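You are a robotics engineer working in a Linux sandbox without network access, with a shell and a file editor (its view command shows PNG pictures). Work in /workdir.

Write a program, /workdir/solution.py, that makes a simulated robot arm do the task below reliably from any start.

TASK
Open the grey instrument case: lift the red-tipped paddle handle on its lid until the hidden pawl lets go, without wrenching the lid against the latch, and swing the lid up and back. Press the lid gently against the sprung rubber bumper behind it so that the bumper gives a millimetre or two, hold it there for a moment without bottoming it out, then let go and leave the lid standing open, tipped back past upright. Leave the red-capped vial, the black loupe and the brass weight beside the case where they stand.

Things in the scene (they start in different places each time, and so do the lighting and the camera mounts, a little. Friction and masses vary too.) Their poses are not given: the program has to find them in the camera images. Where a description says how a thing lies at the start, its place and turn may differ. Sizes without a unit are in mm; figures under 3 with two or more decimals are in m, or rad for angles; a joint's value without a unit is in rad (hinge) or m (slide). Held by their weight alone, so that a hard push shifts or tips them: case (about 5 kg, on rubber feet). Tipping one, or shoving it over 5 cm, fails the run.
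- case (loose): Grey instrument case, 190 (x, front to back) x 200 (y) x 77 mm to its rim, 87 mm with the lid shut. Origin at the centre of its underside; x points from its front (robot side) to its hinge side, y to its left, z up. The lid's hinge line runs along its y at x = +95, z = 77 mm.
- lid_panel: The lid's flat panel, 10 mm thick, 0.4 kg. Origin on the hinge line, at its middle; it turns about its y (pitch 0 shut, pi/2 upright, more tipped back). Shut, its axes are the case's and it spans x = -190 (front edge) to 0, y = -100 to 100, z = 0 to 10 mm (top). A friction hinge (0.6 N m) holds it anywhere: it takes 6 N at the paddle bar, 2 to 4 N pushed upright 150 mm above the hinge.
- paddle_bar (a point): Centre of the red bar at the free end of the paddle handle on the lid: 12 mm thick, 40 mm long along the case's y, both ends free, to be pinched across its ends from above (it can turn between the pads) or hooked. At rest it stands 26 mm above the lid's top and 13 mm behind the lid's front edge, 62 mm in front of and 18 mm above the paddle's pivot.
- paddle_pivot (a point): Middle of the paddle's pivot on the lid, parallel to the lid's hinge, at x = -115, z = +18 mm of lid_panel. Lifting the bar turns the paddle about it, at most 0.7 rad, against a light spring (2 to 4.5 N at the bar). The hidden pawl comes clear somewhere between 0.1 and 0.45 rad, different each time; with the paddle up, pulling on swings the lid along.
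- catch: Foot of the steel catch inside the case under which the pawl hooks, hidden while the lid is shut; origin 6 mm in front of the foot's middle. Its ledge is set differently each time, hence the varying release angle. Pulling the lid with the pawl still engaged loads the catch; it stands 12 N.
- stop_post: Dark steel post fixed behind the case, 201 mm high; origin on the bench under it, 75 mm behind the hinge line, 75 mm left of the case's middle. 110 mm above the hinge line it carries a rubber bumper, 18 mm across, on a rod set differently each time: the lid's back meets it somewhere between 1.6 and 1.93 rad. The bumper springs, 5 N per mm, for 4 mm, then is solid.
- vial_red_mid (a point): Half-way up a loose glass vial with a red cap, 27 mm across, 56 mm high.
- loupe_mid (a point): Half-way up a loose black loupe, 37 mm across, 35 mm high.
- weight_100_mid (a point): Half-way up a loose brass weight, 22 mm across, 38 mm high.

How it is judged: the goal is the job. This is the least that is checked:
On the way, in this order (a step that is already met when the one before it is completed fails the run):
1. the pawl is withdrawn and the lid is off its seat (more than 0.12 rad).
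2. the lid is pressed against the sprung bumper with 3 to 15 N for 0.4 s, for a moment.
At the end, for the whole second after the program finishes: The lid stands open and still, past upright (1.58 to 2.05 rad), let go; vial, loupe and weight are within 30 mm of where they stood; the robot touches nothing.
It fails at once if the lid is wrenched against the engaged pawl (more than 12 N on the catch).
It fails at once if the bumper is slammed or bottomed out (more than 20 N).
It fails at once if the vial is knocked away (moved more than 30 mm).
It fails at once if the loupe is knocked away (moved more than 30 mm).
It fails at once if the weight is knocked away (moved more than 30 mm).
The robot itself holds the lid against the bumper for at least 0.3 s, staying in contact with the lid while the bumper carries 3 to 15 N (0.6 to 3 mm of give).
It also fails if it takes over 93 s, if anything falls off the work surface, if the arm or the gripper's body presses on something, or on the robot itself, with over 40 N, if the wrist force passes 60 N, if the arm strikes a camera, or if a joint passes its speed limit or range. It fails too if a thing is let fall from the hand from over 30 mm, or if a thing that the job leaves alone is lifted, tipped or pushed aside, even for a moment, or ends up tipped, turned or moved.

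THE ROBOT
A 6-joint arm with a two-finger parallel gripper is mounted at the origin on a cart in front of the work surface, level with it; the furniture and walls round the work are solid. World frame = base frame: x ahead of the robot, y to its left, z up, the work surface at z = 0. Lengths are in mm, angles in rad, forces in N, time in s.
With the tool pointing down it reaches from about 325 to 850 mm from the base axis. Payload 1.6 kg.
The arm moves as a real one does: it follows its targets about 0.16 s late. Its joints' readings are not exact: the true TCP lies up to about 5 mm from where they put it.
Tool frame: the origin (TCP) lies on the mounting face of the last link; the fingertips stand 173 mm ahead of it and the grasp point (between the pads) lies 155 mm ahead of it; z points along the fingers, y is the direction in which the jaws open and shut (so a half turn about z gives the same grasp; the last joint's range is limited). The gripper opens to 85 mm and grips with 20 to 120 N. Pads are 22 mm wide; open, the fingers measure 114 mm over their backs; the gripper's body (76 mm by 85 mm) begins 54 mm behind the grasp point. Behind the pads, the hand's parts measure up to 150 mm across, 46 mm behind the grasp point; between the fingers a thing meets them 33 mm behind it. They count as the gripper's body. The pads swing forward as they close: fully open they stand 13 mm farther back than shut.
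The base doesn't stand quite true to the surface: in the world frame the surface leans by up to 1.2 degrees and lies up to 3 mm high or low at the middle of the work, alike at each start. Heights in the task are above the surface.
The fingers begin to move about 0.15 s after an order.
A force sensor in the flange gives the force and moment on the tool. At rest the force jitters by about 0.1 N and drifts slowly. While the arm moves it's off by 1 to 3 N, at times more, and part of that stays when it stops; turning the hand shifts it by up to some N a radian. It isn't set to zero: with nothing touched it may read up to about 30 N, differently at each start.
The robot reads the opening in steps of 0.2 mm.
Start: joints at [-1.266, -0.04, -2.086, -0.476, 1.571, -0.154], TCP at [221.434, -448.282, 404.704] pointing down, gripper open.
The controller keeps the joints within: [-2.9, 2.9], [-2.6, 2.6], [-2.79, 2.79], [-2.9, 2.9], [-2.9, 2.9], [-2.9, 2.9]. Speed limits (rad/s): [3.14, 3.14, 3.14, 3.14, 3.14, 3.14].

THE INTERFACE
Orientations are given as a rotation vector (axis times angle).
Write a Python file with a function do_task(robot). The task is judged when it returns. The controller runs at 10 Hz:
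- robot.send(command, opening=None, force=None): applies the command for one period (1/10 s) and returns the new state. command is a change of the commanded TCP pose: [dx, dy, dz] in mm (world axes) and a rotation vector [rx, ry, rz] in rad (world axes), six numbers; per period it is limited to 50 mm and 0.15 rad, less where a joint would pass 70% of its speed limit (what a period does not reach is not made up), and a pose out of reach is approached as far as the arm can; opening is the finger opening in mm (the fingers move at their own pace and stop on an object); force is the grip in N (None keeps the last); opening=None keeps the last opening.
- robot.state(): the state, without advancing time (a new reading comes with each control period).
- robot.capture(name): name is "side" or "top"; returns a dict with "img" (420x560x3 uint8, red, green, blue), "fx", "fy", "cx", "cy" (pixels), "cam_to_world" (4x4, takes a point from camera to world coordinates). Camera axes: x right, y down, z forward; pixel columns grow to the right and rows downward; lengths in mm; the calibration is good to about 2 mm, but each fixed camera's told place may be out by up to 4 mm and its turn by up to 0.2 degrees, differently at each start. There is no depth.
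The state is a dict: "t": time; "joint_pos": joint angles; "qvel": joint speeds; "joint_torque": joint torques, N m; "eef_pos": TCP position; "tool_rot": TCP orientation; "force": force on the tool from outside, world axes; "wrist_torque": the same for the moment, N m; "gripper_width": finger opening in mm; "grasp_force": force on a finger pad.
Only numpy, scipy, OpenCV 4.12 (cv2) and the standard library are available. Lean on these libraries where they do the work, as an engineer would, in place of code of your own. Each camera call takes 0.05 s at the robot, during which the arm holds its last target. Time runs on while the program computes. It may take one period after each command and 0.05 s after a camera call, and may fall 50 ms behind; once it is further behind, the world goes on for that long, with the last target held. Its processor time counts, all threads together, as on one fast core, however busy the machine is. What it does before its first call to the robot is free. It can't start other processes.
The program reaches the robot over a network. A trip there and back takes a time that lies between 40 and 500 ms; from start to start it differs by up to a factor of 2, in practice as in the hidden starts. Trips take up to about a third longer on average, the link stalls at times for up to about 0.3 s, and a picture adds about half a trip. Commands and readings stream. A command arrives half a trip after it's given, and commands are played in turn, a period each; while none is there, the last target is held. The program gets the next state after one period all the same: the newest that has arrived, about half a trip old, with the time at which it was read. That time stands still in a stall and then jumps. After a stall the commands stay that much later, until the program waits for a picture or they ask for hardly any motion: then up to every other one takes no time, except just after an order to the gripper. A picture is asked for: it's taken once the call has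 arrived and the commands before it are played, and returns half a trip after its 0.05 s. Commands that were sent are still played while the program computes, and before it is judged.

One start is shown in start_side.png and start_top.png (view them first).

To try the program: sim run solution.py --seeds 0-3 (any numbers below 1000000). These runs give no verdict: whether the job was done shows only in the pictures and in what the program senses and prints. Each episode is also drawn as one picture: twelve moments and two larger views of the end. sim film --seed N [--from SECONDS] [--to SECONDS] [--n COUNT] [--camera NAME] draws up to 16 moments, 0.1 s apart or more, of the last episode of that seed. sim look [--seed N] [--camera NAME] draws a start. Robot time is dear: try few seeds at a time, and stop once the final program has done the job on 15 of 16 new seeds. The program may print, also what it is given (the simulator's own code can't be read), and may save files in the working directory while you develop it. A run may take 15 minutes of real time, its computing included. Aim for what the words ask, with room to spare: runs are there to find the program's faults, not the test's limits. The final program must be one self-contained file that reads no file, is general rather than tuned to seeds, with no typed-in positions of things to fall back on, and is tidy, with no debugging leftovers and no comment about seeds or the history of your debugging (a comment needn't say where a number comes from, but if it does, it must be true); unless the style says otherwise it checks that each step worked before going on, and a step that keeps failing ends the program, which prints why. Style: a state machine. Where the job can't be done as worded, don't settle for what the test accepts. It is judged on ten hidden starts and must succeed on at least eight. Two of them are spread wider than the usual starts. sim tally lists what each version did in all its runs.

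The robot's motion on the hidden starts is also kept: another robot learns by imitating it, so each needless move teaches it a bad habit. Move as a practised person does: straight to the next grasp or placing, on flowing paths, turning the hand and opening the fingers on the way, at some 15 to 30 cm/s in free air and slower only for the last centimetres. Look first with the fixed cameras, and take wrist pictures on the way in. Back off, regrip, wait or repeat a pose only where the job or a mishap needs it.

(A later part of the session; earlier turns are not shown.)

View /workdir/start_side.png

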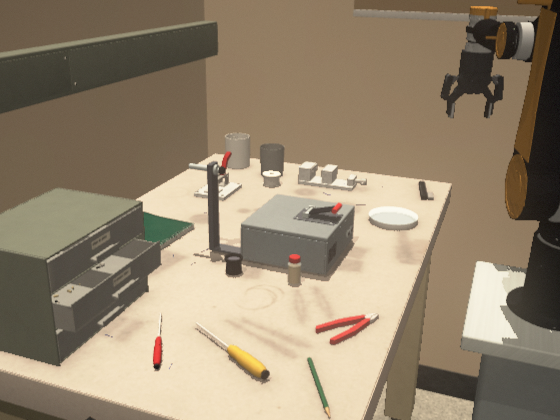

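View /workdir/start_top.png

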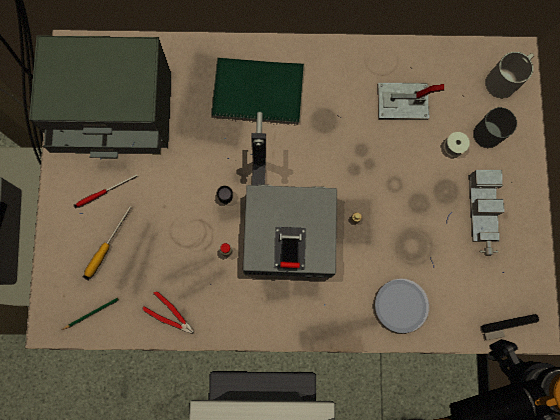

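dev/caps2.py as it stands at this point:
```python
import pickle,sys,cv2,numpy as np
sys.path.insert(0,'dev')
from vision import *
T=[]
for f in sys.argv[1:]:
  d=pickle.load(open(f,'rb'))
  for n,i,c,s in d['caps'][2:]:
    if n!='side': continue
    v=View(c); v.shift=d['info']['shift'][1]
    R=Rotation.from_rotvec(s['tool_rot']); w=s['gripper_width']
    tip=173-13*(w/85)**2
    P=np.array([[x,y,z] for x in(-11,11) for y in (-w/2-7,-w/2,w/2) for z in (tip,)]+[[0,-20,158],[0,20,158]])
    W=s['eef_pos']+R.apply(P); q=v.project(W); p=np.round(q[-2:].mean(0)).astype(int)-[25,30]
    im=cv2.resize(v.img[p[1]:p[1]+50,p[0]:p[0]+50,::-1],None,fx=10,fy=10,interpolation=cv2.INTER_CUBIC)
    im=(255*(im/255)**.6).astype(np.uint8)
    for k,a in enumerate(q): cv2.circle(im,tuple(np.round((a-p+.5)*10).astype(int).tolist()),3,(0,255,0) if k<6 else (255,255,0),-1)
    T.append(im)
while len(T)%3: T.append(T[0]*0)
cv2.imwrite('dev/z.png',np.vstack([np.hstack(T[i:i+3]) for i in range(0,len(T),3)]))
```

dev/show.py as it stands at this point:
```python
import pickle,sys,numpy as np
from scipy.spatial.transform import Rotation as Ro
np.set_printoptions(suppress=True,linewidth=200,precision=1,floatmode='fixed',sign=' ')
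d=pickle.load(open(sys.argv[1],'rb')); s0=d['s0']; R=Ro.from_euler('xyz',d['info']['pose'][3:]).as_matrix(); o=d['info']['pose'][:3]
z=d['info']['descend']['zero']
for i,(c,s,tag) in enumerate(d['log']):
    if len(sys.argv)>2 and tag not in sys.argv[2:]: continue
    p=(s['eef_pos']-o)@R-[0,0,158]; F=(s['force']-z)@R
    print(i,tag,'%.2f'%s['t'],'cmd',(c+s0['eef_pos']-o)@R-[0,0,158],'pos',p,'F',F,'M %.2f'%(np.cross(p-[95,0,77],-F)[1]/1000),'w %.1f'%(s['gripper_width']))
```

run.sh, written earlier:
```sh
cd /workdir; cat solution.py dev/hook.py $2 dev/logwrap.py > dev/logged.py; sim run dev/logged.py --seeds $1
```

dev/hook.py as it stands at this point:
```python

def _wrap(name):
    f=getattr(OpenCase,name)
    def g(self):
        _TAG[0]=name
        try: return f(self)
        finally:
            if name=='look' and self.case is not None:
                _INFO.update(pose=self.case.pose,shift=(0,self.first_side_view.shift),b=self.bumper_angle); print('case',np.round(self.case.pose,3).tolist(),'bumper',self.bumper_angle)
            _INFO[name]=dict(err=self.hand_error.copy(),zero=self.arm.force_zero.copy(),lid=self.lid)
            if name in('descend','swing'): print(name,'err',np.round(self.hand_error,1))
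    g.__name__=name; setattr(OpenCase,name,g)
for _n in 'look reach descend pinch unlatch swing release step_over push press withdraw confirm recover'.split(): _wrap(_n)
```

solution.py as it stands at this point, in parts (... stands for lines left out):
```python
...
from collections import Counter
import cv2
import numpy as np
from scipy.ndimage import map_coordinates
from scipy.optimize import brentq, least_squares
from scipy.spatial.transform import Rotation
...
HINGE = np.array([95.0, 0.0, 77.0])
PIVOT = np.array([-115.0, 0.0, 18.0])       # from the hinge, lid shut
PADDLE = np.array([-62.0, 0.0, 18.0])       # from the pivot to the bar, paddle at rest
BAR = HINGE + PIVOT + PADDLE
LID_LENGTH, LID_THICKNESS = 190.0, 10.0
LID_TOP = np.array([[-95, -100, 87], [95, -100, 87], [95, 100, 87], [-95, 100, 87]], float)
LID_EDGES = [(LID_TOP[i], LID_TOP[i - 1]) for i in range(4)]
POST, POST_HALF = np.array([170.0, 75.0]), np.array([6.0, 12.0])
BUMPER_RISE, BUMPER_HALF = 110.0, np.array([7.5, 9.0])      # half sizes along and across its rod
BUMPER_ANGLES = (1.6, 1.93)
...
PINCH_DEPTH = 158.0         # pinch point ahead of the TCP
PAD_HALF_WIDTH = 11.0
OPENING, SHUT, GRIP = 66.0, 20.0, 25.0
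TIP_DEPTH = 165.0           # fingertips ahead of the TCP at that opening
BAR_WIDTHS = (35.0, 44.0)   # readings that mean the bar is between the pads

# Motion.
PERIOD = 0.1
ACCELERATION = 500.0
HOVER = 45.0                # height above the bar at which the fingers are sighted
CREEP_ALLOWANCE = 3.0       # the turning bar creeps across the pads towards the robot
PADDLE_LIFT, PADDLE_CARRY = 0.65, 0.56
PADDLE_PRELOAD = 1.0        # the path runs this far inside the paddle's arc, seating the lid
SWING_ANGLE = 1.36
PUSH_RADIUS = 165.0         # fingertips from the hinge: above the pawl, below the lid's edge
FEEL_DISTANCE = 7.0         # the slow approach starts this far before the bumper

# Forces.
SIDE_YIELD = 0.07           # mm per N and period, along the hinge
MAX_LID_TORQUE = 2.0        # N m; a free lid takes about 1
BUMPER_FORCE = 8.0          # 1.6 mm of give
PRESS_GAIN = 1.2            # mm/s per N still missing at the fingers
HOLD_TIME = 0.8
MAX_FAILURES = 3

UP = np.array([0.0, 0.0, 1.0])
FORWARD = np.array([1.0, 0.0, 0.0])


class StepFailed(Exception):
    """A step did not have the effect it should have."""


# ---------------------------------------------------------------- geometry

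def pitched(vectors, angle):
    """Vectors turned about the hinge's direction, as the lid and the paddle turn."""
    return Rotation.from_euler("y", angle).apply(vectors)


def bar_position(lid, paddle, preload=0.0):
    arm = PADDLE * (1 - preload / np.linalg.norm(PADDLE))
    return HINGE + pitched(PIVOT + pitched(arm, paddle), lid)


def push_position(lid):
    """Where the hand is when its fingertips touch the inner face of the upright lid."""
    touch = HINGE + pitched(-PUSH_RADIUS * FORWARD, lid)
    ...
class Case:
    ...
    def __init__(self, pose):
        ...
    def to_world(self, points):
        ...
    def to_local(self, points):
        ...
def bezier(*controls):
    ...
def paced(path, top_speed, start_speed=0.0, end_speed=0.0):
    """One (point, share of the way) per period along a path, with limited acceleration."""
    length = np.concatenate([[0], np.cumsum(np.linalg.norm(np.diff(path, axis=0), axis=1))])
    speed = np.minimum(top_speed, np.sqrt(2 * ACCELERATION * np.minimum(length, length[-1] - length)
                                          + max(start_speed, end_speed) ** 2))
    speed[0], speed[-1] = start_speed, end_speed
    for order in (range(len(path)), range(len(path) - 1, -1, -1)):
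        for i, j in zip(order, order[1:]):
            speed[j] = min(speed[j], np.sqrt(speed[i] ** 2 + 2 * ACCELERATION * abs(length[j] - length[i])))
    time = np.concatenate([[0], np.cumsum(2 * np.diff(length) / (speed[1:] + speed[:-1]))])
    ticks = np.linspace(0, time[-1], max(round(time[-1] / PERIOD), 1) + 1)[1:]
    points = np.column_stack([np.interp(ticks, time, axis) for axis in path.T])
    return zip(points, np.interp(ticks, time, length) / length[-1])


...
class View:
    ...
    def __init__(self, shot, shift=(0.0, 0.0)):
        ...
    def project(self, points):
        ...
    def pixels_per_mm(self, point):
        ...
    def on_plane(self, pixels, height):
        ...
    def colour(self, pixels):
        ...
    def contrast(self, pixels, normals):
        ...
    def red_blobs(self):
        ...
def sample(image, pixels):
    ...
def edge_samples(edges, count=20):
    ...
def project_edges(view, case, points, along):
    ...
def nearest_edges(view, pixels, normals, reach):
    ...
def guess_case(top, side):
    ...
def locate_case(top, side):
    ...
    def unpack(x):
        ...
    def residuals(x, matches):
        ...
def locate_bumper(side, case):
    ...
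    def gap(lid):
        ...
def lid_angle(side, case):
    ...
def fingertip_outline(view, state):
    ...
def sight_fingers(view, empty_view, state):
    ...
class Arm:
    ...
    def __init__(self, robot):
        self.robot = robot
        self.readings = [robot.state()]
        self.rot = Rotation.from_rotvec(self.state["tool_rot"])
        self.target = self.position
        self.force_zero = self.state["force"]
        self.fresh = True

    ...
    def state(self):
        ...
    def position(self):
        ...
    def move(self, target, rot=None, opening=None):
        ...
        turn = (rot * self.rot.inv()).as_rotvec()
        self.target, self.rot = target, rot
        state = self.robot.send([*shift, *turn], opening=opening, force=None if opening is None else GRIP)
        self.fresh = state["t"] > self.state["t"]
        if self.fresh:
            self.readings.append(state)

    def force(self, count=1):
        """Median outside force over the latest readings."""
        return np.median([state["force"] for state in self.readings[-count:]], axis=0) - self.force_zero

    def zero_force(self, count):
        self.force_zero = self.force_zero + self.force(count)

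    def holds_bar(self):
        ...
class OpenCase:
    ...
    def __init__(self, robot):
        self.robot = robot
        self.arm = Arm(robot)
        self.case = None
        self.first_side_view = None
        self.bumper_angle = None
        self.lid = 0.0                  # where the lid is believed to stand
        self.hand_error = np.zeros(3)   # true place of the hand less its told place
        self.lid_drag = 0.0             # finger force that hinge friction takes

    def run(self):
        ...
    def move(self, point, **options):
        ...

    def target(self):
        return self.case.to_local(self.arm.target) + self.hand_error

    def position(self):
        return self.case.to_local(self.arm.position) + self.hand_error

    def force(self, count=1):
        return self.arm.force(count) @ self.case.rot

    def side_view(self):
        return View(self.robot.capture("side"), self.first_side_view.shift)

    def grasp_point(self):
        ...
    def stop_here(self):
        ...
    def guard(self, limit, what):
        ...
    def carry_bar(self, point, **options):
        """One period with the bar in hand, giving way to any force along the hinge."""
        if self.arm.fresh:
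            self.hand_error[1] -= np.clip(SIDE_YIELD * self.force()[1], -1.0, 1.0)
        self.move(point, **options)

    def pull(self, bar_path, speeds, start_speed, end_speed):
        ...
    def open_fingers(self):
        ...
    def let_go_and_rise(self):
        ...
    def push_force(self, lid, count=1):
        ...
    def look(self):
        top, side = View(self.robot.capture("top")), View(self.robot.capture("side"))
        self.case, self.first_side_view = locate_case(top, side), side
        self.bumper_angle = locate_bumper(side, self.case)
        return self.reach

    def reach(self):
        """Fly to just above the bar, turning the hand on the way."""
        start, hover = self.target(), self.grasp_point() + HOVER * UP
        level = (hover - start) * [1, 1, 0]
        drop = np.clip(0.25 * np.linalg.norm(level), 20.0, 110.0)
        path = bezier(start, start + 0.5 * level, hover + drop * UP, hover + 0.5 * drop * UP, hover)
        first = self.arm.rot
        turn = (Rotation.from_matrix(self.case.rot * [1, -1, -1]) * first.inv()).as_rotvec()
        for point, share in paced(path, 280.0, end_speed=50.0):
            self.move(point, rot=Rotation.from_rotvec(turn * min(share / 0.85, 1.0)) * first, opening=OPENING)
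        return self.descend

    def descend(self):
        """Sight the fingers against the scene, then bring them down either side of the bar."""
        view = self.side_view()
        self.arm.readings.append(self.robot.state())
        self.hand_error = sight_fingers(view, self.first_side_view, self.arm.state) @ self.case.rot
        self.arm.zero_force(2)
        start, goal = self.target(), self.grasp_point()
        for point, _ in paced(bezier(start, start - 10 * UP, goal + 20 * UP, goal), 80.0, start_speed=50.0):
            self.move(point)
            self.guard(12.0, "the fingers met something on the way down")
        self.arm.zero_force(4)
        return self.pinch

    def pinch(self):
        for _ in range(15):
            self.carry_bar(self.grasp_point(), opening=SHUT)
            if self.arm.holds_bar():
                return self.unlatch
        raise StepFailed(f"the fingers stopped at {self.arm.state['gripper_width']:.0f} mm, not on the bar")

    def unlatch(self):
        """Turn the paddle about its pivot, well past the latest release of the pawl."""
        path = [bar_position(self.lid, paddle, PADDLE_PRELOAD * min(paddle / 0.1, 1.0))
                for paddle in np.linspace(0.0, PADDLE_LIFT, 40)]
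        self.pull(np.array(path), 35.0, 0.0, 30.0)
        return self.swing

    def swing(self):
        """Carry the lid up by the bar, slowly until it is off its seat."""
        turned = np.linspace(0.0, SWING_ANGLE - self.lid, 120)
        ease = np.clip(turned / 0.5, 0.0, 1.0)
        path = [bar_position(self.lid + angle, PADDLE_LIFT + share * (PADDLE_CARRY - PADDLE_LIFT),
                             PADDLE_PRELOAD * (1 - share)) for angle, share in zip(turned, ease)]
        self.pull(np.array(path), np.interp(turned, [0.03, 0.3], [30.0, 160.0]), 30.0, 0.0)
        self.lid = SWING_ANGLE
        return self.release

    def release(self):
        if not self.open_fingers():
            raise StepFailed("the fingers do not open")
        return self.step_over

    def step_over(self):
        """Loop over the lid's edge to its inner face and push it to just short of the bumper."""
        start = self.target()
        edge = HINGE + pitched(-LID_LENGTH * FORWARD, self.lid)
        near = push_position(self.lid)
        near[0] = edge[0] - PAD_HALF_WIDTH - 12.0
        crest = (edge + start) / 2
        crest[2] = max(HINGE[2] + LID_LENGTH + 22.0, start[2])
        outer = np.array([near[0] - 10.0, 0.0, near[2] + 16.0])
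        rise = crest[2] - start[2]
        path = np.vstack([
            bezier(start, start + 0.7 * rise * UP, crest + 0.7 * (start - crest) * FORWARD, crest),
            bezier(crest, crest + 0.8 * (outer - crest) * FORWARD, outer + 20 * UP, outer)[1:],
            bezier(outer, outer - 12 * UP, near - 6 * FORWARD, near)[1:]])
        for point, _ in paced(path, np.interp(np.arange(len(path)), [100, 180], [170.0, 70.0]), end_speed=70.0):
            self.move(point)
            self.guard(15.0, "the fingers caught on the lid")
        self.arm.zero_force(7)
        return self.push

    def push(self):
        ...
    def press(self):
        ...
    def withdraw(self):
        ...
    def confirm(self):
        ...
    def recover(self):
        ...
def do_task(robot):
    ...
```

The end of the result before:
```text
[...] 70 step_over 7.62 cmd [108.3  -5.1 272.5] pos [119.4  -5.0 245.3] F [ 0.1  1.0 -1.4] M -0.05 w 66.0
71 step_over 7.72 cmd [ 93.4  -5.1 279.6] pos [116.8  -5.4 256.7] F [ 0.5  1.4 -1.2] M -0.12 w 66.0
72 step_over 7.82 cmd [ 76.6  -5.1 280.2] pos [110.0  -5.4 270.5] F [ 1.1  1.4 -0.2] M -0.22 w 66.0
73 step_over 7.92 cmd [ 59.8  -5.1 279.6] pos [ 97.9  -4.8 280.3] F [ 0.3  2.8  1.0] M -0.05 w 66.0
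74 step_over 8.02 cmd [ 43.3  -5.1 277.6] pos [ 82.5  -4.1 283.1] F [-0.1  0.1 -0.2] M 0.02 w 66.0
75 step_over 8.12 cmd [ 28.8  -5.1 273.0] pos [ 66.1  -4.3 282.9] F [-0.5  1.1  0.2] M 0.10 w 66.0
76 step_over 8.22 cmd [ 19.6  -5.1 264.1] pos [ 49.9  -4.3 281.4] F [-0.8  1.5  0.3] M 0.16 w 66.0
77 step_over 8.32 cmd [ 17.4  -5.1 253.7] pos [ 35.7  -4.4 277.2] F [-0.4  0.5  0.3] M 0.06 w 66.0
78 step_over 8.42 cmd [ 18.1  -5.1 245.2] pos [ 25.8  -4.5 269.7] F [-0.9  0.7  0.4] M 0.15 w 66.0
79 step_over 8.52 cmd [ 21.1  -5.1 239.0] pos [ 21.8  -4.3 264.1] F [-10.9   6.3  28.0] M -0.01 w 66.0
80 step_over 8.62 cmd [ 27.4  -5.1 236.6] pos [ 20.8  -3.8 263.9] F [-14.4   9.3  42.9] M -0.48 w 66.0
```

```bash
cd /workdir; sim film --seed 0 --from 6.8 --to 8.7 --n 8 --camera side; python3 dev/caps2.py dev/log_5504.pkl; python3 - <<'E'
import pickle,numpy as np
d=pickle.load(open('dev/log_5504.pkl','rb'))
for c,s,t in d['log'][14:23]: print(t,s['t'],np.round(s['eef_pos'],1),np.round(c+d['s0']['eef_pos'],1))
for n,i,c,s in d['caps']: print(n,i,s['t'],s['eef_pos'],c.keys())
E
```

View /workdir/dev/z.png

```text
picture: /workdir/pics/part_0_0.png
reach 1.85 [ 368.1 -205.8  398.4] [ 399.2 -151.4  384.2]
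reach 1.95 [ 382.7 -181.1  394.7] [ 411.7 -130.4  371.9]
reach 2.05 [ 396.6 -157.7  388.1] [ 419.2 -118.2  354.7]
reach 2.15 [ 408.7 -137.2  377. ] [ 421.6 -114.6  337.7]
reach 2.25 [ 417.  -123.2  361.8] [ 421.9 -114.2  325.1]
reach 2.35 [ 421.  -116.3  345.7] [ 421.8 -114.3  317.6]
descend 2.6167 [ 422.6 -113.4  321.8] [ 421.3 -114.4  310.8]
descend 2.7167 [ 422.7 -113.7  319.6] [ 420.3 -114.2  303.2]
descend 2.8167 [ 422.4 -113.6  314.2] [ 419.3 -114.1  295.6]
top 0 0.1333 [ 220.64638116 -447.97534014  403.02639858] dict_keys(['img', 'fx', 'fy', 'cx', 'cy', 'cam_to_world'])
side 0 0.3 [ 220.65792861 -447.99072182  403.01758519] dict_keys(['img', 'fx', 'fy', 'cx', 'cy', 'cam_to_world'])
side 20 2.5167 [ 422.48907195 -113.27349287  326.16761012] dict_keys(['img', 'fx', 'fy', 'cx', 'cy', 'cam_to_world'])
```

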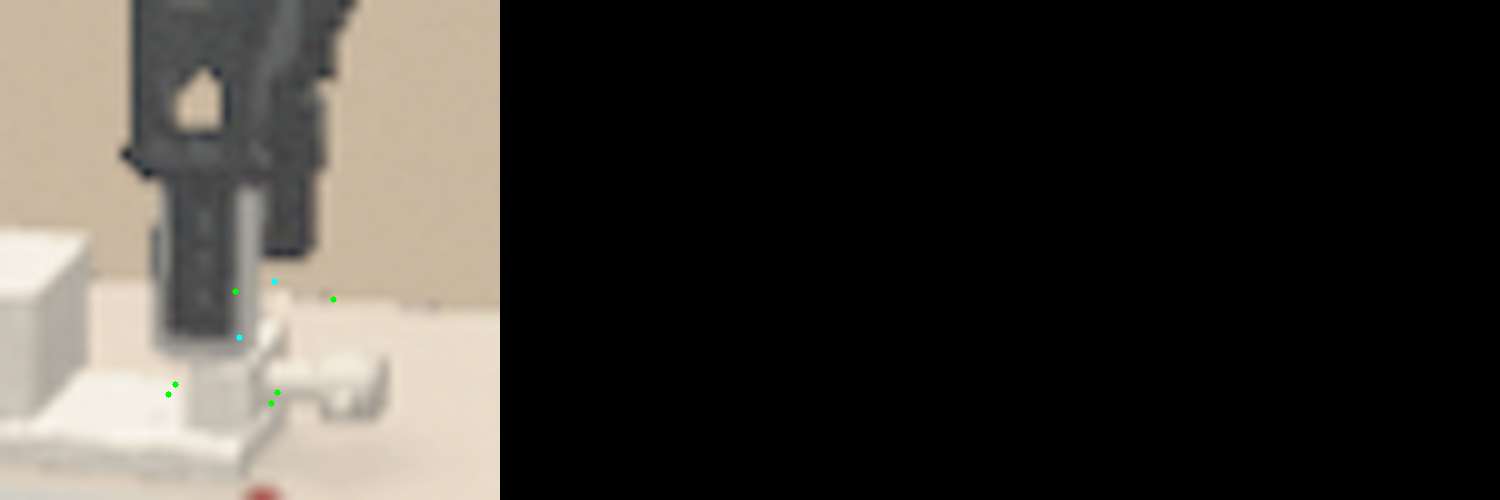

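View /workdir/pics/part_0_0.png

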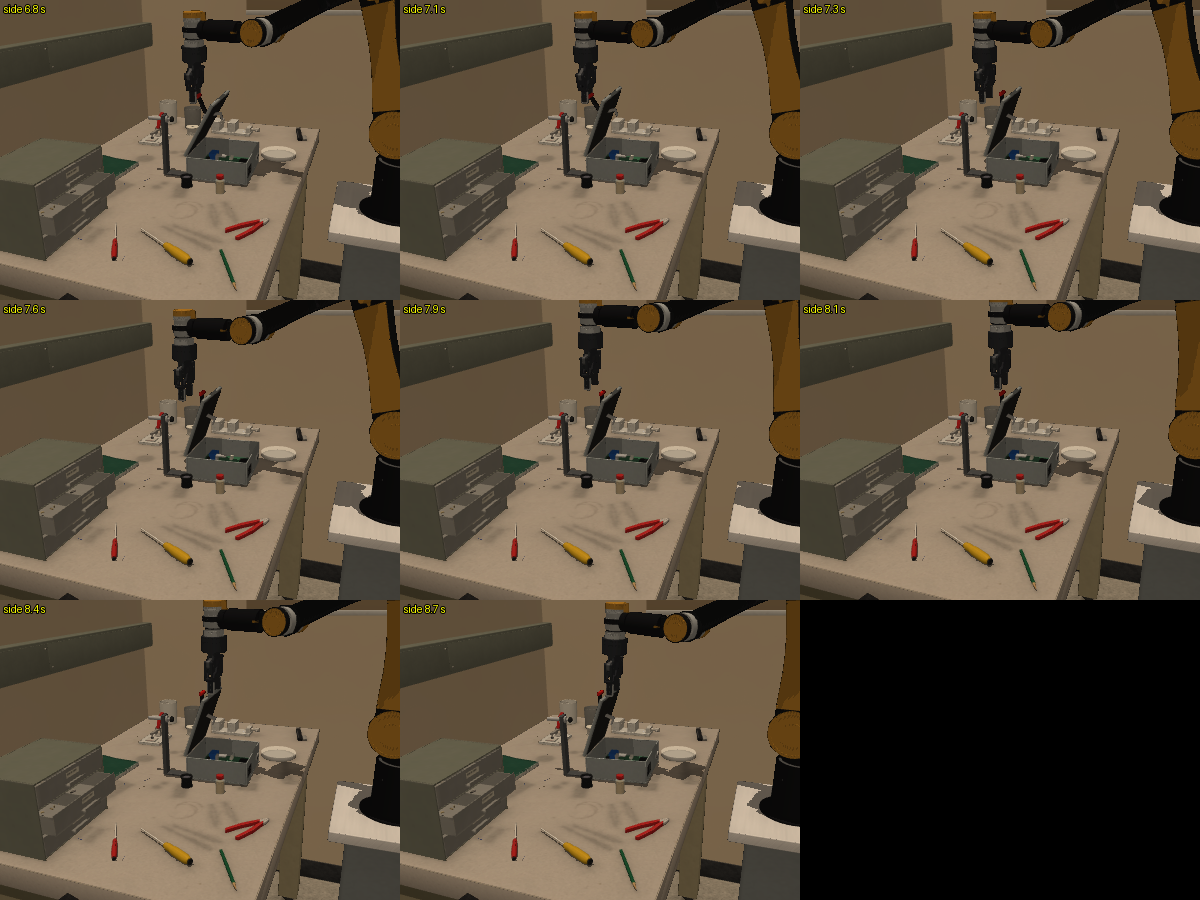

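```bash
cd /workdir; python3 - <<'E'
s=open('solution.py').read()
def rep(a,b):
    global s
    assert s.count(a)==1,a
    s=s.replace(a,b)
rep("PADDLE_LIFT, PADDLE_CARRY = 0.65, 0.56\nPADDLE_PRELOAD = 1.0        # the path runs this far inside the paddle's arc, seating the lid\n","PADDLE_LIFT, PADDLE_CARRY = 0.65, 0.5\n")
rep('''def bar_position(lid, paddle, preload=0.0):
    arm = PADDLE * (1 - preload / np.linalg.norm(PADDLE))
    return HINGE + pitched(PIVOT + pitched(arm, paddle), lid)''','''def bar_position(lid, paddle):
    return HINGE + pitched(PIVOT + pitched(PADDLE, paddle), lid)''')
rep('''    speed = np.minimum(top_speed, np.sqrt(2 * ACCELERATION * np.minimum(length, length[-1] - length)
                                          + max(start_speed, end_speed) ** 2))
''','''    speed = np.full(len(path), top_speed, float)
''')
rep('''        path = [bar_position(self.lid, paddle, PADDLE_PRELOAD * min(paddle / 0.1, 1.0))
                for paddle in np.linspace(0.0, PADDLE_LIFT, 40)]''','''        path = [bar_position(self.lid, paddle) for paddle in np.linspace(0.0, PADDLE_LIFT, 40)]''')
rep('''        ease = np.clip(turned / 0.5, 0.0, 1.0)
        path = [bar_position(self.lid + angle, PADDLE_LIFT + share * (PADDLE_CARRY - PADDLE_LIFT),
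                             PADDLE_PRELOAD * (1 - share)) for angle, share in zip(turned, ease)]
''','''        paddles = np.interp(turned, [0.05, 0.7], [PADDLE_LIFT, PADDLE_CARRY])
        path = [bar_position(self.lid + angle, paddle) for angle, paddle in zip(turned, paddles)]
''')
rep("        self.lid = SWING_ANGLE\n","")
rep("MAX_LID_TORQUE = 2.0        # N m; a free lid takes about 1","MAX_LID_TORQUE = 2.3        # N m; a free lid takes up to about 1.5")
rep("SWING_ANGLE = 1.36","SWING_ANGLE = 1.4\nEDGE_CLEARANCE = 16.0       # between the fingers and the lid's edge when stepping over it")
rep('''        for point, share in paced(path, 280.0, end_speed=50.0):''','''        speeds = np.interp(np.linalg.norm(path - hover, axis=1), [15.0, 70.0], [70.0, 280.0])
        for point, share in paced(path, speeds, end_speed=60.0):''')
rep("HOVER = 45.0 ","HOVER = 35.0 ")
rep("start_speed=50.0","start_speed=60.0")
rep("start - 10 * UP, goal + 20 * UP, goal), 80.0","start - 8 * UP, goal + 15 * UP, goal), 70.0")
rep('''        view = self.side_view()
        self.arm.readings.append(self.robot.state())
        self.hand_error = sight_fingers(view, self.first_side_view, self.arm.state) @ self.case.rot
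''','''        view = self.side_view()
        self.hand_error = sight_fingers(view, self.first_side_view, self.arm.state_at_picture()) @ self.case.rot
''')
rep('''    def force(self, count=1):
        """Median''','''    def capture(self, camera):
        shot = self.robot.capture(camera)
        self.readings.append(self.robot.state())
        return shot

    def state_at_picture(self):
        """The state when the picture just returned was taken, a little before the latest reading."""
        before, after = self.readings[-2:]
        share = PICTURE_AGE / max(after["t"] - before["t"], PICTURE_AGE)
        return {**after, "eef_pos": after["eef_pos"] + share * (before["eef_pos"] - after["eef_pos"])}

    def force(self, count=1):
        """Median''')
rep("PERIOD = 0.1\n","PERIOD = 0.1\nPICTURE_AGE = 0.06          # s by which a picture is older than the reading that comes with it\n")
s=s.replace("View(self.robot.capture(","View(self.arm.capture(")
rep("        self.robot = robot\n        self.arm","        self.arm")
rep('''        self.lid_drag = 0.0             # finger force that hinge friction takes
''','''        self.side_yield = 0.0           # how far the hand has given way along the hinge
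''')
rep('''            self.hand_error[1] -= np.clip(SIDE_YIELD * self.force()[1], -1.0, 1.0)
        self.move(point, **options)''','''            self.side_yield += np.clip(SIDE_YIELD * self.force()[1], -1.0, 1.0)
        self.move(point + self.side_yield * LEFT, **options)''')
rep("FORWARD = np.array([1.0, 0.0, 0.0])\n","")
rep("UP = np.array([0.0, 0.0, 1.0])","FORWARD, LEFT, UP = np.eye(3)")
rep('''    def pinch(self):
''','''    def pinch(self):
        self.side_yield = 0.0
''')
rep('''            raise StepFailed("the fingers do not open")
        return self.step_over
''','''            raise StepFailed("the fingers do not open")
        view = self.side_view()
        # Giving way to the bar has measured the hand's error along the line of sight.
        sight = self.position() - self.case.to_local(view.pos)
        self.hand_error -= sight * self.side_yield / sight[1]
        self.lid = lid_angle(view, self.case)
        if abs(self.lid - SWING_ANGLE) > 0.25:
            raise StepFailed(f"the lid is seen at {self.lid:.2f} rad after the swing")
        return self.step_over
''')
rep("PAD_HALF_WIDTH - 12.0","PAD_HALF_WIDTH - EDGE_CLEARANCE")
rep("near[0] - 10.0","near[0] - 7.0")
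rep("LID_LENGTH + 22.0","LID_LENGTH + 25.0")
open('solution.py','w').write(s)
E
sed -i "s/if name in('descend','swing'): print(name,'err',np.round(self.hand_error,1))/if name in('descend','release','push','press'): print(name,'err',np.round(self.hand_error,1),'yield %.1f lid %.3f t %.1f'%(self.side_yield,self.lid,self.arm.state['t']))/" dev/hook.py
python3 - <<'E'
import sys,glob,pickle,time
sys.path.insert(0,'.')
from solution import *
for f in sorted(glob.glob('dev/cap_*')):
    d=pickle.load(open(f,'rb')); top,side=View(d['top']),View(d['side']); c=locate_case(top,side); t=time.process_time(); print(lid_angle(side,c),locate_bumper(side,c),time.process_time()-t)
E
sh dev/run.sh 0; python3 dev/show.py dev/log_5504.pkl | tail -n +20
```

```text
0.0 1.7773475662384242 0.008831395999999936
0.0 1.8390090861631712 0.009544586999999938
0.0 1.7046498350740138 0.008789816999999811
0.0 1.7133422152249715 0.008973616999999878
0.0 1.8430293078557185 0.009013857000000014
0.0 1.7349169292632283 0.009294906999999908
0.0 1.8023108389952291 0.009001666999999935
0.0 1.7176752589363258 0.009323796999999967
seed 0: ran (22.53 s)
  peaks (forces smoothed over 0.04 s; joint_speed as a share of its limit): {'wrist_N': 10.1, 'joint_speed': 0.22}
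  printed:
    case [503.778, -117.987, 0.781, -0.026, 0.011, 0.054] bumper 1.8430293078557185
    descend err [5.  0.3 3. ] yield 0.0 lid 0.000 t 3.3
    release err [2.2 8.3 5.1] yield -8.0 lid 1.325 t 7.4
    push err [2.2 8.3 5.1] yield -8.0 lid 1.801 t 10.2
    press err [2.2 8.3 5.1] yield -8.0 lid 1.957 t 20.2
    Done: the lid was pressed on the bumper and stands at about 1.83 rad.
    /workdir/dev/log_5504.pkl
seed 0 drawn, picture: /workdir/pics/film_13_0.png
1 run
19 reach 2.30 cmd [-85.2  -0.2 161.7] pos [-88.4  -5.6 187.5] F [-0.2  1.3 -0.0] M 0.03 w 66.0
20 reach 2.40 cmd [-85.0  -0.0 154.7] pos [-85.7  -1.3 176.1] F [-0.2  0.2 -1.3] M 0.27 w 66.0
21 reach 2.50 cmd [-85.0  -0.0 148.0] pos [-84.6   0.4 167.2] F [-0.6 -0.3 -0.9] M 0.21 w 66.0
22 descend 2.77 cmd [-85.8  -0.1 140.9] pos [-84.2   0.6 151.7] F [ 0.2  0.6 -1.2] M 0.19 w 66.0
23 descend 2.87 cmd [-87.1  -0.1 133.8] pos [-84.2   0.1 149.7] F [-0.5 -0.8  0.3] M -0.01 w 66.0
24 descend 2.97 cmd [-88.4  -0.2 126.7] pos [-84.7   0.4 144.3] F [ 0.0  0.2  0.5] M -0.09 w 66.0
25 descend 3.07 cmd [-89.4  -0.3 119.5] pos [-85.7   0.6 137.3] F [ 0.1  0.2 -0.3] M 0.04 w 66.0
26 descend 3.17 cmd [-89.9  -0.3 112.7] pos [-86.9   0.3 130.2] F [-0.7 -0.2 -1.1] M 0.24 w 66.0
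27 descend 3.27 cmd [-90.0  -0.3 110.0] pos [-87.9   0.2 123.2] F [-0.0 -0.2  0.3] M -0.05 w 66.0
28 pinch 3.37 cmd [-90.0  -0.3 110.0] pos [-88.7   0.0 116.8] F [-0.8 -1.1 -0.7] M 0.16 w 66.0
29 pinch 3.47 cmd [-90.0  -0.4 110.0] pos [-89.3  -0.9 113.2] F [-0.9  0.4 -0.6] M 0.15 w 66.0
30 pinch 3.57 cmd [-90.0  -0.4 110.0] pos [-89.4  -1.1 112.1] F [-0.6 -0.3 -0.5] M 0.11 w 56.6
31 pinch 3.67 cmd [-90.0  -0.4 110.0] pos [-89.4  -1.6 112.3] F [ -0.7 -10.0   2.1] M -0.36 w 41.6
32 pinch 3.77 cmd [-90.0  -1.1 110.0] pos [-89.5  -2.1 112.6] F [-0.7 -8.1  3.0] M -0.54 w 39.1
33 unlatch 3.87 cmd [-89.3  -1.7 112.3] pos [-89.6  -2.3 112.6] F [-0.1 -7.2  2.7] M -0.49 w 39.1
34 unlatch 3.97 cmd [-88.1  -2.2 115.6] pos [-89.6  -2.5 112.6] F [-0.7 -5.7  3.2] M -0.57 w 39.1
35 unlatch 4.07 cmd [-86.7  -2.6 119.0] pos [-89.1  -2.8 113.1] F [ 3.9 -6.4 -3.9] M 0.57 w 39.1
36 unlatch 4.17 cmd [-85.1  -3.0 122.2] pos [-88.3  -3.2 115.1] F [ 4.3 -5.5 -6.4] M 1.01 w 39.1
37 unlatch 4.27 cmd [-83.3  -3.4 125.3] pos [-87.3  -3.7 117.5] F [ 5.6 -4.2 -8.5] M 1.32 w 39.1
38 unlatch 4.37 cmd [-81.3  -3.7 128.4] pos [-86.0  -4.1 120.0] F [ 2.2 -2.7 -9.0] M 1.54 w 39.1
39 unlatch 4.47 cmd [-79.2  -3.9 131.3] pos [-84.4  -4.3 123.1] F [-2.8 -1.6 -6.8] M 1.34 w 39.1
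40 unlatch 4.57 cmd [-76.9  -4.0 134.1] pos [-82.3  -4.5 126.8] F [-6.6 -1.5 -4.6] M 1.14 w 39.1
41 unlatch 4.67 cmd [-74.5  -4.1 136.8] pos [-80.1  -4.6 130.1] F [-7.4 -1.8 -4.6] M 1.19 w 39.1
42 unlatch 4.77 cmd [-71.9  -4.3 139.3] pos [-77.9  -4.7 133.0] F [-8.5 -1.9 -3.6] M 1.10 w 39.1
43 unlatch 4.87 cmd [-69.2  -4.4 141.7] pos [-75.5  -4.7 135.6] F [-9.1 -1.5 -2.6] M 0.98 w 39.1
44 unlatch 4.97 cmd [-66.5  -4.5 143.9] pos [-73.0  -4.9 138.2] F [-9.0 -0.2 -1.9] M 0.87 w 39.1
45 swing 5.07 cmd [-65.2  -4.5 146.6] pos [-70.4  -5.0 140.6] F [-9.5 -1.0 -2.3] M 0.99 w 39.1
46 swing 5.17 cmd [-63.8  -4.6 149.5] pos [-67.9  -5.0 142.9] F [-6.8 -2.3 -5.6] M 1.36 w 39.1
47 swing 5.27 cmd [-62.1  -4.7 153.0] pos [-66.0  -5.1 145.3] F [-4.9 -2.4 -6.5] M 1.38 w 39.1
48 swing 5.37 cmd [-59.7  -4.9 157.8] pos [-64.2  -5.2 148.8] F [-5.2 -1.7 -6.2] M 1.35 w 39.1
49 swing 5.47 cmd [-56.2  -5.0 164.2] pos [-62.1  -5.3 152.8] F [-5.4 -1.7 -6.6] M 1.44 w 39.1
50 swing 5.57 cmd [-51.0  -5.1 172.8] pos [-59.7  -5.4 157.6] F [-5.4 -2.7 -6.4] M 1.43 w 39.1
51 swing 5.67 cmd [-43.1  -5.3 183.9] pos [-56.2  -5.5 164.0] F [-4.0 -2.4 -6.1] M 1.27 w 39.1
52 swing 5.77 cmd [-32.6  -5.5 196.2] pos [-51.1  -5.7 172.2] F [-4.6 -3.1 -6.9] M 1.44 w 39.1
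53 swing 5.87 cmd [-20.9  -5.7 207.5] pos [-43.8  -6.0 182.5] F [-5.3 -4.0 -5.9] M 1.39 w 39.1
54 swing 5.97 cmd [ -8.2  -6.0 217.6] pos [-34.3  -6.2 194.4] F [-4.8 -3.6 -4.7] M 1.17 w 39.1
55 swing 6.07 cmd [  5.4  -6.2 226.4] pos [-23.3  -6.5 206.9] F [-5.9 -2.4 -4.5] M 1.29 w 39.1
56 swing 6.17 cmd [ 20.1  -6.4 233.4] pos [-11.1  -6.8 217.6] F [-7.0 -3.8 -3.7] M 1.37 w 39.1
57 swing 6.27 cmd [ 35.3  -6.7 239.0] pos [  2.2  -7.1 227.0] F [-8.1 -4.2 -3.5] M 1.54 w 39.1
58 swing 6.37 cmd [ 51.0  -7.0 243.1] pos [ 16.5  -7.3 234.8] F [-7.2 -4.0 -3.1] M 1.38 w 39.1
59 swing 6.47 cmd [ 67.0  -7.3 245.7] pos [ 31.4  -7.6 241.2] F [-8.3 -3.7 -1.5] M 1.45 w 39.1
60 swing 6.57 cmd [ 83.2  -7.5 246.8] pos [ 47.0  -7.9 246.2] F [-8.4 -3.8 -0.9] M 1.46 w 39.1
61 swing 6.67 cmd [ 99.3  -7.8 246.4] pos [ 62.9  -8.2 249.7] F [-5.6 -2.9  0.4] M 0.96 w 39.1
62 swing 6.77 cmd [112.1  -8.0 245.0] pos [ 79.0  -8.4 251.7] F [-6.6 -2.8  0.7] M 1.15 w 39.1
63 swing 6.87 cmd [119.7  -8.2 243.8] pos [ 94.6  -8.5 252.3] F [-5.9 -1.5  3.3] M 1.04 w 39.1
64 swing 6.97 cmd [122.3  -8.3 243.2] pos [107.7  -8.6 251.7] F [-5.4 -2.1  2.9] M 0.98 w 39.1
65 release 7.07 cmd [122.3  -8.3 243.2] pos [116.5  -8.7 250.6] F [-4.8 -2.0  4.9] M 0.93 w 39.1
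66 release 7.17 cmd [122.3  -8.3 243.2] pos [120.8  -8.8 248.8] F [-4.3 -1.8  5.3] M 0.87 w 39.1
67 release 7.27 cmd [122.3  -8.3 243.2] pos [122.5  -8.1 246.9] F [-0.2  1.9 -0.8] M 0.01 w 48.5
68 step_over 7.53 cmd [122.2  -8.3 245.8] pos [123.3  -7.2 245.3] F [-0.0 -0.3 -0.6] M -0.01 w 66.0
69 step_over 7.63 cmd [121.8  -8.3 253.5] pos [123.4  -7.3 245.3] F [-0.1 -0.3 -0.5] M -0.00 w 66.0
70 step_over 7.73 cmd [119.1  -8.3 266.1] pos [123.5  -7.6 246.2] F [-0.1  0.5 -1.3] M -0.01 w 66.0
71 step_over 7.83 cmd [109.7  -8.3 279.9] pos [122.8  -8.3 252.6] F [-0.1  0.3 -0.9] M -0.01 w 66.0
72 step_over 7.93 cmd [ 93.8  -8.3 286.2] pos [119.5  -9.1 264.3] F [ 0.3  1.4 -0.4] M -0.06 w 66.0
73 step_over 8.03 cmd [ 76.6  -8.3 286.8] pos [111.7  -9.3 278.3] F [ 0.4 -0.9 -0.3] M -0.09 w 66.0
74 step_over 8.13 cmd [ 59.4  -8.3 285.9] pos [ 98.4  -8.9 287.2] F [-0.3 -0.7 -0.4] M 0.05 w 66.0
75 step_over 8.23 cmd [ 42.3  -8.3 283.5] pos [ 82.5  -8.3 289.7] F [-0.2 -0.3  0.7] M 0.03 w 66.0
76 step_over 8.33 cmd [ 27.3  -8.3 278.5] pos [ 65.6  -8.1 289.4] F [ 0.1 -2.1  0.3] M -0.03 w 66.0
77 step_over 8.43 cmd [ 16.7  -8.3 269.8] pos [ 48.9  -8.2 287.4] F [-1.1 -1.1 -0.2] M 0.25 w 66.0
78 step_over 8.53 cmd [ 12.8  -8.3 259.0] pos [ 34.0  -8.3 283.0] F [-0.3  0.8 -0.7] M 0.10 w 66.0
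79 step_over 8.63 cmd [ 12.7  -8.3 249.5] pos [ 23.0  -8.4 275.3] F [-0.5 -1.5 -1.3] M 0.19 w 66.0
80 step_over 8.73 cmd [ 13.9  -8.3 242.3] pos [ 17.0  -8.6 265.6] F [ 1.0  0.0 -0.5] M -0.14 w 66.0
81 step_over 8.83 cmd [ 19.6  -8.3 238.9] pos [ 14.6  -9.2 257.3] F [-0.7 -0.0 -0.8] M 0.20 w 66.0
82 push 8.93 cmd [ 28.1  -8.3 239.1] pos [ 15.4  -9.4 248.9] F [-2.2 -0.2 -0.6] M 0.42 w 66.0
83 push 9.03 cmd [ 37.0  -8.3 239.5] pos [ 19.2  -9.5 242.5] F [-1.1 -1.1 -0.0] M 0.18 w 66.0
84 push 9.13 cmd [ 45.9  -8.3 240.2] pos [ 26.5  -9.4 240.7] F [-0.5 -0.4 -0.1] M 0.09 w 66.0
85 push 9.23 cmd [ 54.7  -8.3 240.9] pos [ 35.3  -9.2 241.4] F [-4.4  1.9 -0.2] M 0.73 w 66.0
86 push 9.33 cmd [ 63.6  -8.3 241.6] pos [ 44.2  -8.9 242.7] F [-4.2  0.6  3.5] M 0.52 w 66.0
87 push 9.43 cmd [ 72.5  -8.3 242.2] pos [ 53.0  -9.2 243.3] F [-4.8 -0.2  4.3] M 0.62 w 66.0
88 push 9.53 cmd [ 81.4  -8.3 242.6] pos [ 61.9  -9.3 243.7] F [-3.7 -1.6  2.7] M 0.53 w 66.0
89 push 9.63 cmd [ 90.3  -8.3 242.7] pos [ 70.8  -9.3 244.0] F [-3.1 -2.5  2.7] M 0.46 w 66.0
90 push 9.73 cmd [ 98.8  -8.3 242.4] pos [ 79.7  -9.2 244.1] F [-4.0 -2.4  1.5] M 0.64 w 66.0
91 push 9.83 cmd [105.6  -8.3 241.9] pos [ 88.5  -9.2 243.9] F [-3.8 -2.9  1.0] M 0.63 w 66.0
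92 push 9.93 cmd [110.7  -8.3 241.2] pos [ 96.8  -9.1 243.4] F [-4.7 -3.4 -1.2] M 0.77 w 66.0
93 push 10.03 cmd [114.5  -8.3 240.6] pos [103.9  -8.9 242.8] F [-3.6 -1.9 -2.6] M 0.58 w 66.0
94 push 10.13 cmd [117.4  -8.3 240.0] pos [109.5  -8.7 242.2] F [-3.0 -2.3 -3.0] M 0.45 w 66.0
95 push 10.23 cmd [119.4  -8.3 239.5] pos [113.8  -8.5 241.6] F [-4.5 -1.8 -2.5] M 0.69 w 66.0
96 press 10.33 cmd [120.1  -8.3 239.4] pos [117.0  -8.3 241.2] F [-3.6 -1.6 -3.0] M 0.53 w 66.0
97 press 10.43 cmd [120.8  -8.3 239.2] pos [119.3  -8.3 240.9] F [-3.7 -1.1 -2.9] M 0.53 w 66.0
98 press 10.53 cmd [121.5  -8.3 239.0] pos [120.5  -8.2 240.8] F [-3.9 -0.4 -2.7] M 0.57 w 66.0
99 press 10.63 cmd [122.1  -8.3 238.9] pos [121.3  -8.3 240.8] F [-3.8 -0.6 -2.4] M 0.56 w 66.0
100 press 10.73 cmd [122.8  -8.3 238.7] pos [122.1  -8.3 240.6] F [-4.1 -0.0 -2.9] M 0.59 w 66.0
101 press 10.83 cmd [123.5  -8.3 238.5] pos [122.7  -8.3 240.5] F [-4.3  0.2 -2.4] M 0.64 w 66.0
102 press 10.93 cmd [124.1  -8.3 238.4] pos [123.4  -8.4 240.4] F [-4.0  0.5 -2.9] M 0.57 w 66.0
103 press 11.03 cmd [124.8  -8.3 238.2] pos [124.1  -8.4 240.3] F [-4.0  0.7 -2.6] M 0.59 w 66.0
104 press 11.13 cmd [125.5  -8.3 238.0] pos [124.8  -8.4 240.2] F [-4.1  0.3 -2.8] M 0.59 w 66.0
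105 press 11.23 cmd [126.1  -8.3 237.8] pos [125.4  -8.4 239.9] F [-4.2  1.2 -2.8] M 0.59 w 66.0
106 press 11.33 cmd [126.8  -8.3 237.6] pos [126.1  -8.4 239.8] F [-4.6  0.7 -2.8] M 0.66 w 66.0
107 press 11.43 cmd [127.5  -8.3 237.4] pos [126.8  -8.4 239.6] F [-4.1  1.1 -2.8] M 0.58 w 66.0
108 press 11.53 cmd [128.1  -8.3 237.3] pos [127.4  -8.4 239.3] F [-5.2  0.9 -1.8] M 0.79 w 66.0
109 press 11.63 cmd [128.7  -8.3 237.1] pos [128.0  -8.4 239.2] F [-6.3  1.1 -0.9] M 1.00 w 66.0
110 press 11.73 cmd [129.1  -8.3 237.0] pos [128.6  -8.4 239.0] F [-6.5  1.3 -0.9] M 1.02 w 66.0
111 press 11.83 cmd [129.5  -8.3 236.8] pos [129.2  -8.4 238.8] F [-7.8  1.5 -0.7] M 1.24 w 66.0
112 press 11.93 cmd [129.8  -8.3 236.8] pos [129.7  -8.4 238.7] F [-7.0  1.4 -0.6] M 1.11 w 66.0
113 press 12.03 cmd [130.0  -8.3 236.7] pos [130.0  -8.4 238.6] F [-7.3  1.1 -1.0] M 1.15 w 66.0
114 press 12.13 cmd [130.3  -8.3 236.6] pos [130.3  -8.4 238.4] F [-7.5  1.4 -1.0] M 1.18 w 66.0
115 press 12.23 cmd [130.5  -8.3 236.5] pos [130.6  -8.5 238.4] F [-7.4  1.7 -0.7] M 1.17 w 66.0
116 press 12.33 cmd [130.8  -8.3 236.5] pos [130.9  -8.5 238.3] F [-7.4  1.9 -0.3] M 1.18 w 66.0
117 press 12.43 cmd [131.0  -8.3 236.4] pos [131.1  -8.4 238.2] F [-7.9  1.8 -0.6] M 1.25 w 66.0
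118 press 12.53 cmd [131.2  -8.3 236.3] pos [131.4  -8.4 238.2] F [-7.5  2.0 -0.4] M 1.19 w 66.0
119 press 12.63 cmd [131.4  -8.3 236.3] pos [131.6  -8.4 238.1] F [-7.7  1.8 -0.1] M 1.23 w 66.0
120 press 12.73 cmd [131.6  -8.3 236.2] pos [131.8  -8.5 238.0] F [-7.8  1.6 -0.6] M 1.24 w 66.0
121 press 12.83 cmd [131.8  -8.3 236.1] pos [132.0  -8.5 238.0] F [-7.4  1.6 -0.3] M 1.18 w 66.0
122 press 12.93 cmd [132.0  -8.3 236.1] pos [132.2  -8.5 237.9] F [-7.6  1.7 -0.5] M 1.21 w 66.0
123 press 13.03 cmd [132.2  -8.3 236.0] pos [132.4  -8.5 237.9] F [-7.3  1.4 -0.3] M 1.17 w 66.0
124 press 13.13 cmd [132.5  -8.3 235.9] pos [132.7  -8.5 237.7] F [-7.5  1.5 -0.0] M 1.21 w 66.0
125 press 13.23 cmd [132.7  -8.3 235.8] pos [132.9  -8.5 237.7] F [-7.3  1.5 -0.5] M 1.16 w 66.0
126 press 13.33 cmd [132.9  -8.3 235.8] pos [133.1  -8.5 237.6] F [-7.8  1.4 -0.5] M 1.23 w 66.0
127 press 13.43 cmd [133.1  -8.3 235.7] pos [133.3  -8.5 237.6] F [-8.2  1.6 -0.1] M 1.31 w 66.0
128 press 13.53 cmd [133.3  -8.3 235.6] pos [133.5  -8.5 237.5] F [-7.8  1.7 -0.5] M 1.23 w 66.0
129 press 13.63 cmd [133.5  -8.3 235.6] pos [133.8  -8.5 237.5] F [-7.9  1.4 -0.3] M 1.25 w 66.0
130 press 13.73 cmd [133.7  -8.3 235.5] pos [133.9  -8.5 237.4] F [-7.5  1.4 -0.1] M 1.20 w 66.0
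131 press 13.83 cmd [133.9  -8.3 235.5] pos [134.1  -8.5 237.3] F [-8.1  1.3 -0.4] M 1.28 w 66.0
132 press 13.93 cmd [134.1  -8.3 235.4] pos [134.3  -8.6 237.3] F [-7.8  1.7  0.0] M 1.25 w 66.0
133 press 14.03 cmd [134.2  -8.3 235.3] pos [134.5  -8.5 237.2] F [-8.0  1.8 -0.1] M 1.28 w 66.0
134 press 14.13 cmd [134.4  -8.3 235.3] pos [134.7  -8.5 237.1] F [-7.8  1.6 -0.3] M 1.23 w 66.0
135 press 14.23 cmd [134.6  -8.3 235.2] pos [134.9  -8.5 237.1] F [-8.0  1.4  0.0] M 1.28 w 66.0
136 press 14.33 cmd [134.7  -8.3 235.2] pos [135.0  -8.5 237.0] F [-7.9  1.5 -0.2] M 1.25 w 66.0
137 press 14.43 cmd [134.9  -8.3 235.1] pos [135.2  -8.6 237.0] F [-7.8  1.0 -0.7] M 1.23 w 66.0
138 press 14.53 cmd [135.1  -8.3 235.0] pos [135.4  -8.5 237.0] F [-7.5  1.4  0.2] M 1.21 w 66.0
139 press 14.63 cmd [135.3  -8.3 235.0] pos [135.6  -8.6 236.9] F [-8.0  0.9 -0.3] M 1.27 w 66.0
140 press 14.73 cmd [135.5  -8.3 234.9] pos [135.7  -8.5 236.8] F [-7.8  1.3 -0.2] M 1.23 w 66.0
141 press 14.83 cmd [135.7  -8.3 234.8] pos [135.9  -8.5 236.7] F [-8.2  1.3 -0.4] M 1.30 w 66.0
142 press 14.93 cmd [135.8  -8.3 234.8] pos [136.1  -8.5 236.8] F [-7.7  1.2 -0.4] M 1.22 w 66.0
143 press 15.03 cmd [136.0  -8.3 234.7] pos [136.3  -8.5 236.7] F [-7.7  1.1 -0.2] M 1.23 w 66.0
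144 press 15.13 cmd [136.2  -8.3 234.7] pos [136.5  -8.6 236.6] F [-8.0  1.4 -0.0] M 1.28 w 66.0
145 press 15.23 cmd [136.4  -8.3 234.6] pos [136.7  -8.6 236.5] F [-7.8  0.7 -0.2] M 1.23 w 66.0
146 press 15.33 cmd [136.6  -8.3 234.5] pos [136.9  -8.6 236.5] F [-7.8  1.3 -0.1] M 1.24 w 66.0
147 press 15.43 cmd [136.8  -8.3 234.5] pos [137.0  -8.6 236.4] F [-8.0  1.2 -0.2] M 1.26 w 66.0
148 press 15.53 cmd [136.9  -8.3 234.4] pos [137.2  -8.6 236.4] F [-8.1  1.1 -0.2] M 1.28 w 66.0
149 press 15.63 cmd [137.1  -8.3 234.3] pos [137.4  -8.6 236.3] F [-7.6  1.1 -0.3] M 1.19 w 66.0
150 press 15.73 cmd [137.3  -8.3 234.3] pos [137.6  -8.5 236.3] F [-7.5  1.3 -0.1] M 1.19 w 66.0
151 press 15.83 cmd [137.5  -8.3 234.2] pos [137.7  -8.6 236.2] F [-7.7  1.5 -0.0] M 1.22 w 66.0
152 press 15.93 cmd [137.7  -8.3 234.1] pos [137.9  -8.6 236.2] F [-7.5  1.6  0.0] M 1.19 w 66.0
153 press 16.03 cmd [137.9  -8.3 234.0] pos [138.1  -8.6 236.1] F [-7.6  1.4  0.1] M 1.21 w 66.0
154 press 16.13 cmd [138.1  -8.3 234.0] pos [138.4  -8.5 236.0] F [-7.9  1.5 -0.1] M 1.26 w 66.0
155 press 16.23 cmd [138.3  -8.3 233.9] pos [138.5  -8.6 236.0] F [-7.7  1.7 -0.1] M 1.22 w 66.0
156 press 16.33 cmd [138.5  -8.3 233.8] pos [138.8  -8.6 235.8] F [-8.0  1.4  0.2] M 1.29 w 66.0
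157 press 16.43 cmd [138.7  -8.3 233.8] pos [139.0  -8.6 235.8] F [-8.2  1.0  0.3] M 1.32 w 66.0
158 press 16.53 cmd [138.8  -8.3 233.7] pos [139.1  -8.6 235.8] F [-8.1  1.5  0.3] M 1.29 w 66.0
159 press 16.63 cmd [139.0  -8.3 233.7] pos [139.3  -8.6 235.7] F [-7.8  1.4  0.1] M 1.25 w 66.0
160 press 16.73 cmd [139.1  -8.3 233.6] pos [139.5  -8.6 235.7] F [-7.8  1.9  0.2] M 1.25 w 66.0
161 press 16.83 cmd [139.3  -8.3 233.5] pos [139.6  -8.6 235.6] F [-7.9  1.7 -0.2] M 1.24 w 66.0
162 press 16.93 cmd [139.5  -8.3 233.5] pos [139.8  -8.6 235.5] F [-7.4  1.3  0.1] M 1.19 w 66.0
163 press 17.03 cmd [139.7  -8.3 233.4] pos [139.9  -8.6 235.5] F [-7.7  1.3  0.3] M 1.24 w 66.0
164 press 17.13 cmd [139.9  -8.3 233.3] pos [140.1  -8.6 235.4] F [-7.7  1.5  0.4] M 1.24 w 66.0
165 press 17.23 cmd [140.0  -8.3 233.3] pos [140.3  -8.6 235.4] F [-7.8  1.0  0.4] M 1.26 w 66.0
166 press 17.33 cmd [140.2  -8.3 233.2] pos [140.5  -8.6 235.3] F [-7.8  1.4 -0.0] M 1.23 w 66.0
167 press 17.43 cmd [140.4  -8.3 233.1] pos [140.7  -8.6 235.3] F [-7.7  1.0 -0.1] M 1.22 w 66.0
168 press 17.53 cmd [140.6  -8.3 233.1] pos [140.9  -8.6 235.2] F [-7.7  1.0 -0.6] M 1.20 w 66.0
169 press 17.63 cmd [140.8  -8.3 233.0] pos [141.0  -8.6 235.1] F [-7.8  1.3 -0.5] M 1.22 w 66.0
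170 press 17.73 cmd [141.0  -8.3 232.9] pos [141.2  -8.6 235.1] F [-8.0  1.3 -0.4] M 1.25 w 66.0
171 press 17.83 cmd [141.2  -8.3 232.8] pos [141.5  -8.6 235.0] F [-8.2  1.5 -0.2] M 1.29 w 66.0
172 press 17.93 cmd [141.4  -8.3 232.8] pos [141.6  -8.6 234.9] F [-7.8  1.5  0.3] M 1.25 w 66.0
173 press 18.03 cmd [141.5  -8.3 232.7] pos [141.8  -8.6 234.9] F [-7.7  1.2  0.4] M 1.23 w 66.0
174 press 18.13 cmd [141.7  -8.3 232.6] pos [142.0  -8.6 234.8] F [-7.8  1.4  0.5] M 1.25 w 66.0
175 press 18.23 cmd [141.9  -8.3 232.6] pos [142.2  -8.6 234.7] F [-7.9  0.9  0.2] M 1.25 w 66.0
176 press 18.33 cmd [142.0  -8.3 232.5] pos [142.4  -8.6 234.7] F [-7.5  0.9  0.1] M 1.19 w 66.0
177 press 18.43 cmd [142.2  -8.3 232.4] pos [142.5  -8.6 234.7] F [-7.9  1.1  0.4] M 1.27 w 66.0
178 press 18.53 cmd [142.4  -8.3 232.3] pos [142.7  -8.6 234.6] F [-7.6  1.1  0.6] M 1.23 w 66.0
179 press 18.63 cmd [142.6  -8.3 232.3] pos [142.9  -8.6 234.5] F [-7.5  1.1 -0.1] M 1.18 w 66.0
180 press 18.73 cmd [142.8  -8.3 232.2] pos [143.1  -8.6 234.4] F [-7.6  1.5  0.6] M 1.23 w 66.0
181 press 18.83 cmd [143.0  -8.3 232.1] pos [143.3  -8.6 234.4] F [-7.9  1.6  0.5] M 1.27 w 66.0
182 press 18.93 cmd [143.2  -8.3 232.1] pos [143.5  -8.6 234.3] F [-7.5  1.1  0.2] M 1.19 w 66.0
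183 press 19.03 cmd [143.3  -8.3 232.0] pos [143.6  -8.6 234.2] F [-7.4  1.1  0.1] M 1.17 w 66.0
184 press 19.13 cmd [143.6  -8.3 231.9] pos [143.8  -8.6 234.2] F [-7.4  1.1  0.5] M 1.19 w 66.0
185 press 19.23 cmd [143.8  -8.3 231.8] pos [144.0  -8.6 234.1] F [-8.1  1.7  1.0] M 1.32 w 66.0
186 press 19.33 cmd [143.9  -8.3 231.7] pos [144.2  -8.7 234.0] F [-8.7  1.5  0.3] M 1.39 w 66.0
187 press 19.43 cmd [143.9  -8.3 231.7] pos [144.4  -8.6 234.0] F [-8.8  1.7  1.2] M 1.44 w 66.0
188 press 19.53 cmd [143.9  -8.3 231.7] pos [144.5  -8.7 233.9] F [-8.9  1.6  0.9] M 1.44 w 66.0
189 press 19.63 cmd [143.9  -8.3 231.7] pos [144.6  -8.6 233.9] F [-8.4  2.0  1.2] M 1.38 w 66.0
190 press 19.73 cmd [143.9  -8.3 231.7] pos [144.6  -8.7 233.9] F [-8.5  1.7  1.5] M 1.40 w 66.0
191 press 19.83 cmd [143.9  -8.3 231.7] pos [144.6  -8.7 233.9] F [-8.5  2.0  1.2] M 1.39 w 66.0
192 press 19.93 cmd [143.9  -8.3 231.7] pos [144.6  -8.7 233.8] F [-8.6  2.1  0.8] M 1.38 w 66.0
193 press 20.03 cmd [143.9  -8.3 231.7] pos [144.6  -8.7 233.8] F [-8.3  1.6  1.2] M 1.36 w 66.0
194 press 20.13 cmd [143.9  -8.3 231.7] pos [144.6  -8.7 233.9] F [-8.6  1.8  1.3] M 1.42 w 66.0
195 press 20.23 cmd [143.9  -8.3 231.7] pos [144.6  -8.6 233.9] F [-8.4  1.7  0.9] M 1.36 w 66.0
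196 withdraw 20.33 cmd [141.9  -8.3 232.7] pos [144.6  -8.7 233.9] F [-8.5  1.8  1.2] M 1.40 w 66.0
197 withdraw 20.43 cmd [137.0  -8.3 235.6] pos [144.6  -8.7 233.9] F [-8.3  1.4  1.1] M 1.35 w 66.0
198 withdraw 20.53 cmd [128.9  -8.3 243.0] pos [143.6  -8.6 234.3] F [-6.8  0.8 -0.6] M 1.03 w 66.0
199 withdraw 20.63 cmd [119.4  -8.3 255.9] pos [139.4  -8.4 236.1] F [-7.6 -0.9 -5.2] M 0.98 w 66.0
200 withdraw 20.73 cmd [111.5  -8.3 270.7] pos [132.3  -8.4 241.6] F [-8.9  0.4 -6.0] M 1.25 w 66.0
201 withdraw 20.83 cmd [106.1  -8.3 283.3] pos [124.7  -8.3 255.6] F [-0.4 -0.8  0.2] M 0.09 w 66.0
202 withdraw 20.93 cmd [103.2  -8.3 291.1] pos [117.0  -8.2 269.4] F [-0.7 -0.8 -0.9] M 0.12 w 66.0
203 withdraw 21.03 cmd [102.3  -8.3 293.7] pos [110.5  -7.9 280.3] F [-0.8 -0.0 -0.9] M 0.16 w 66.0
```

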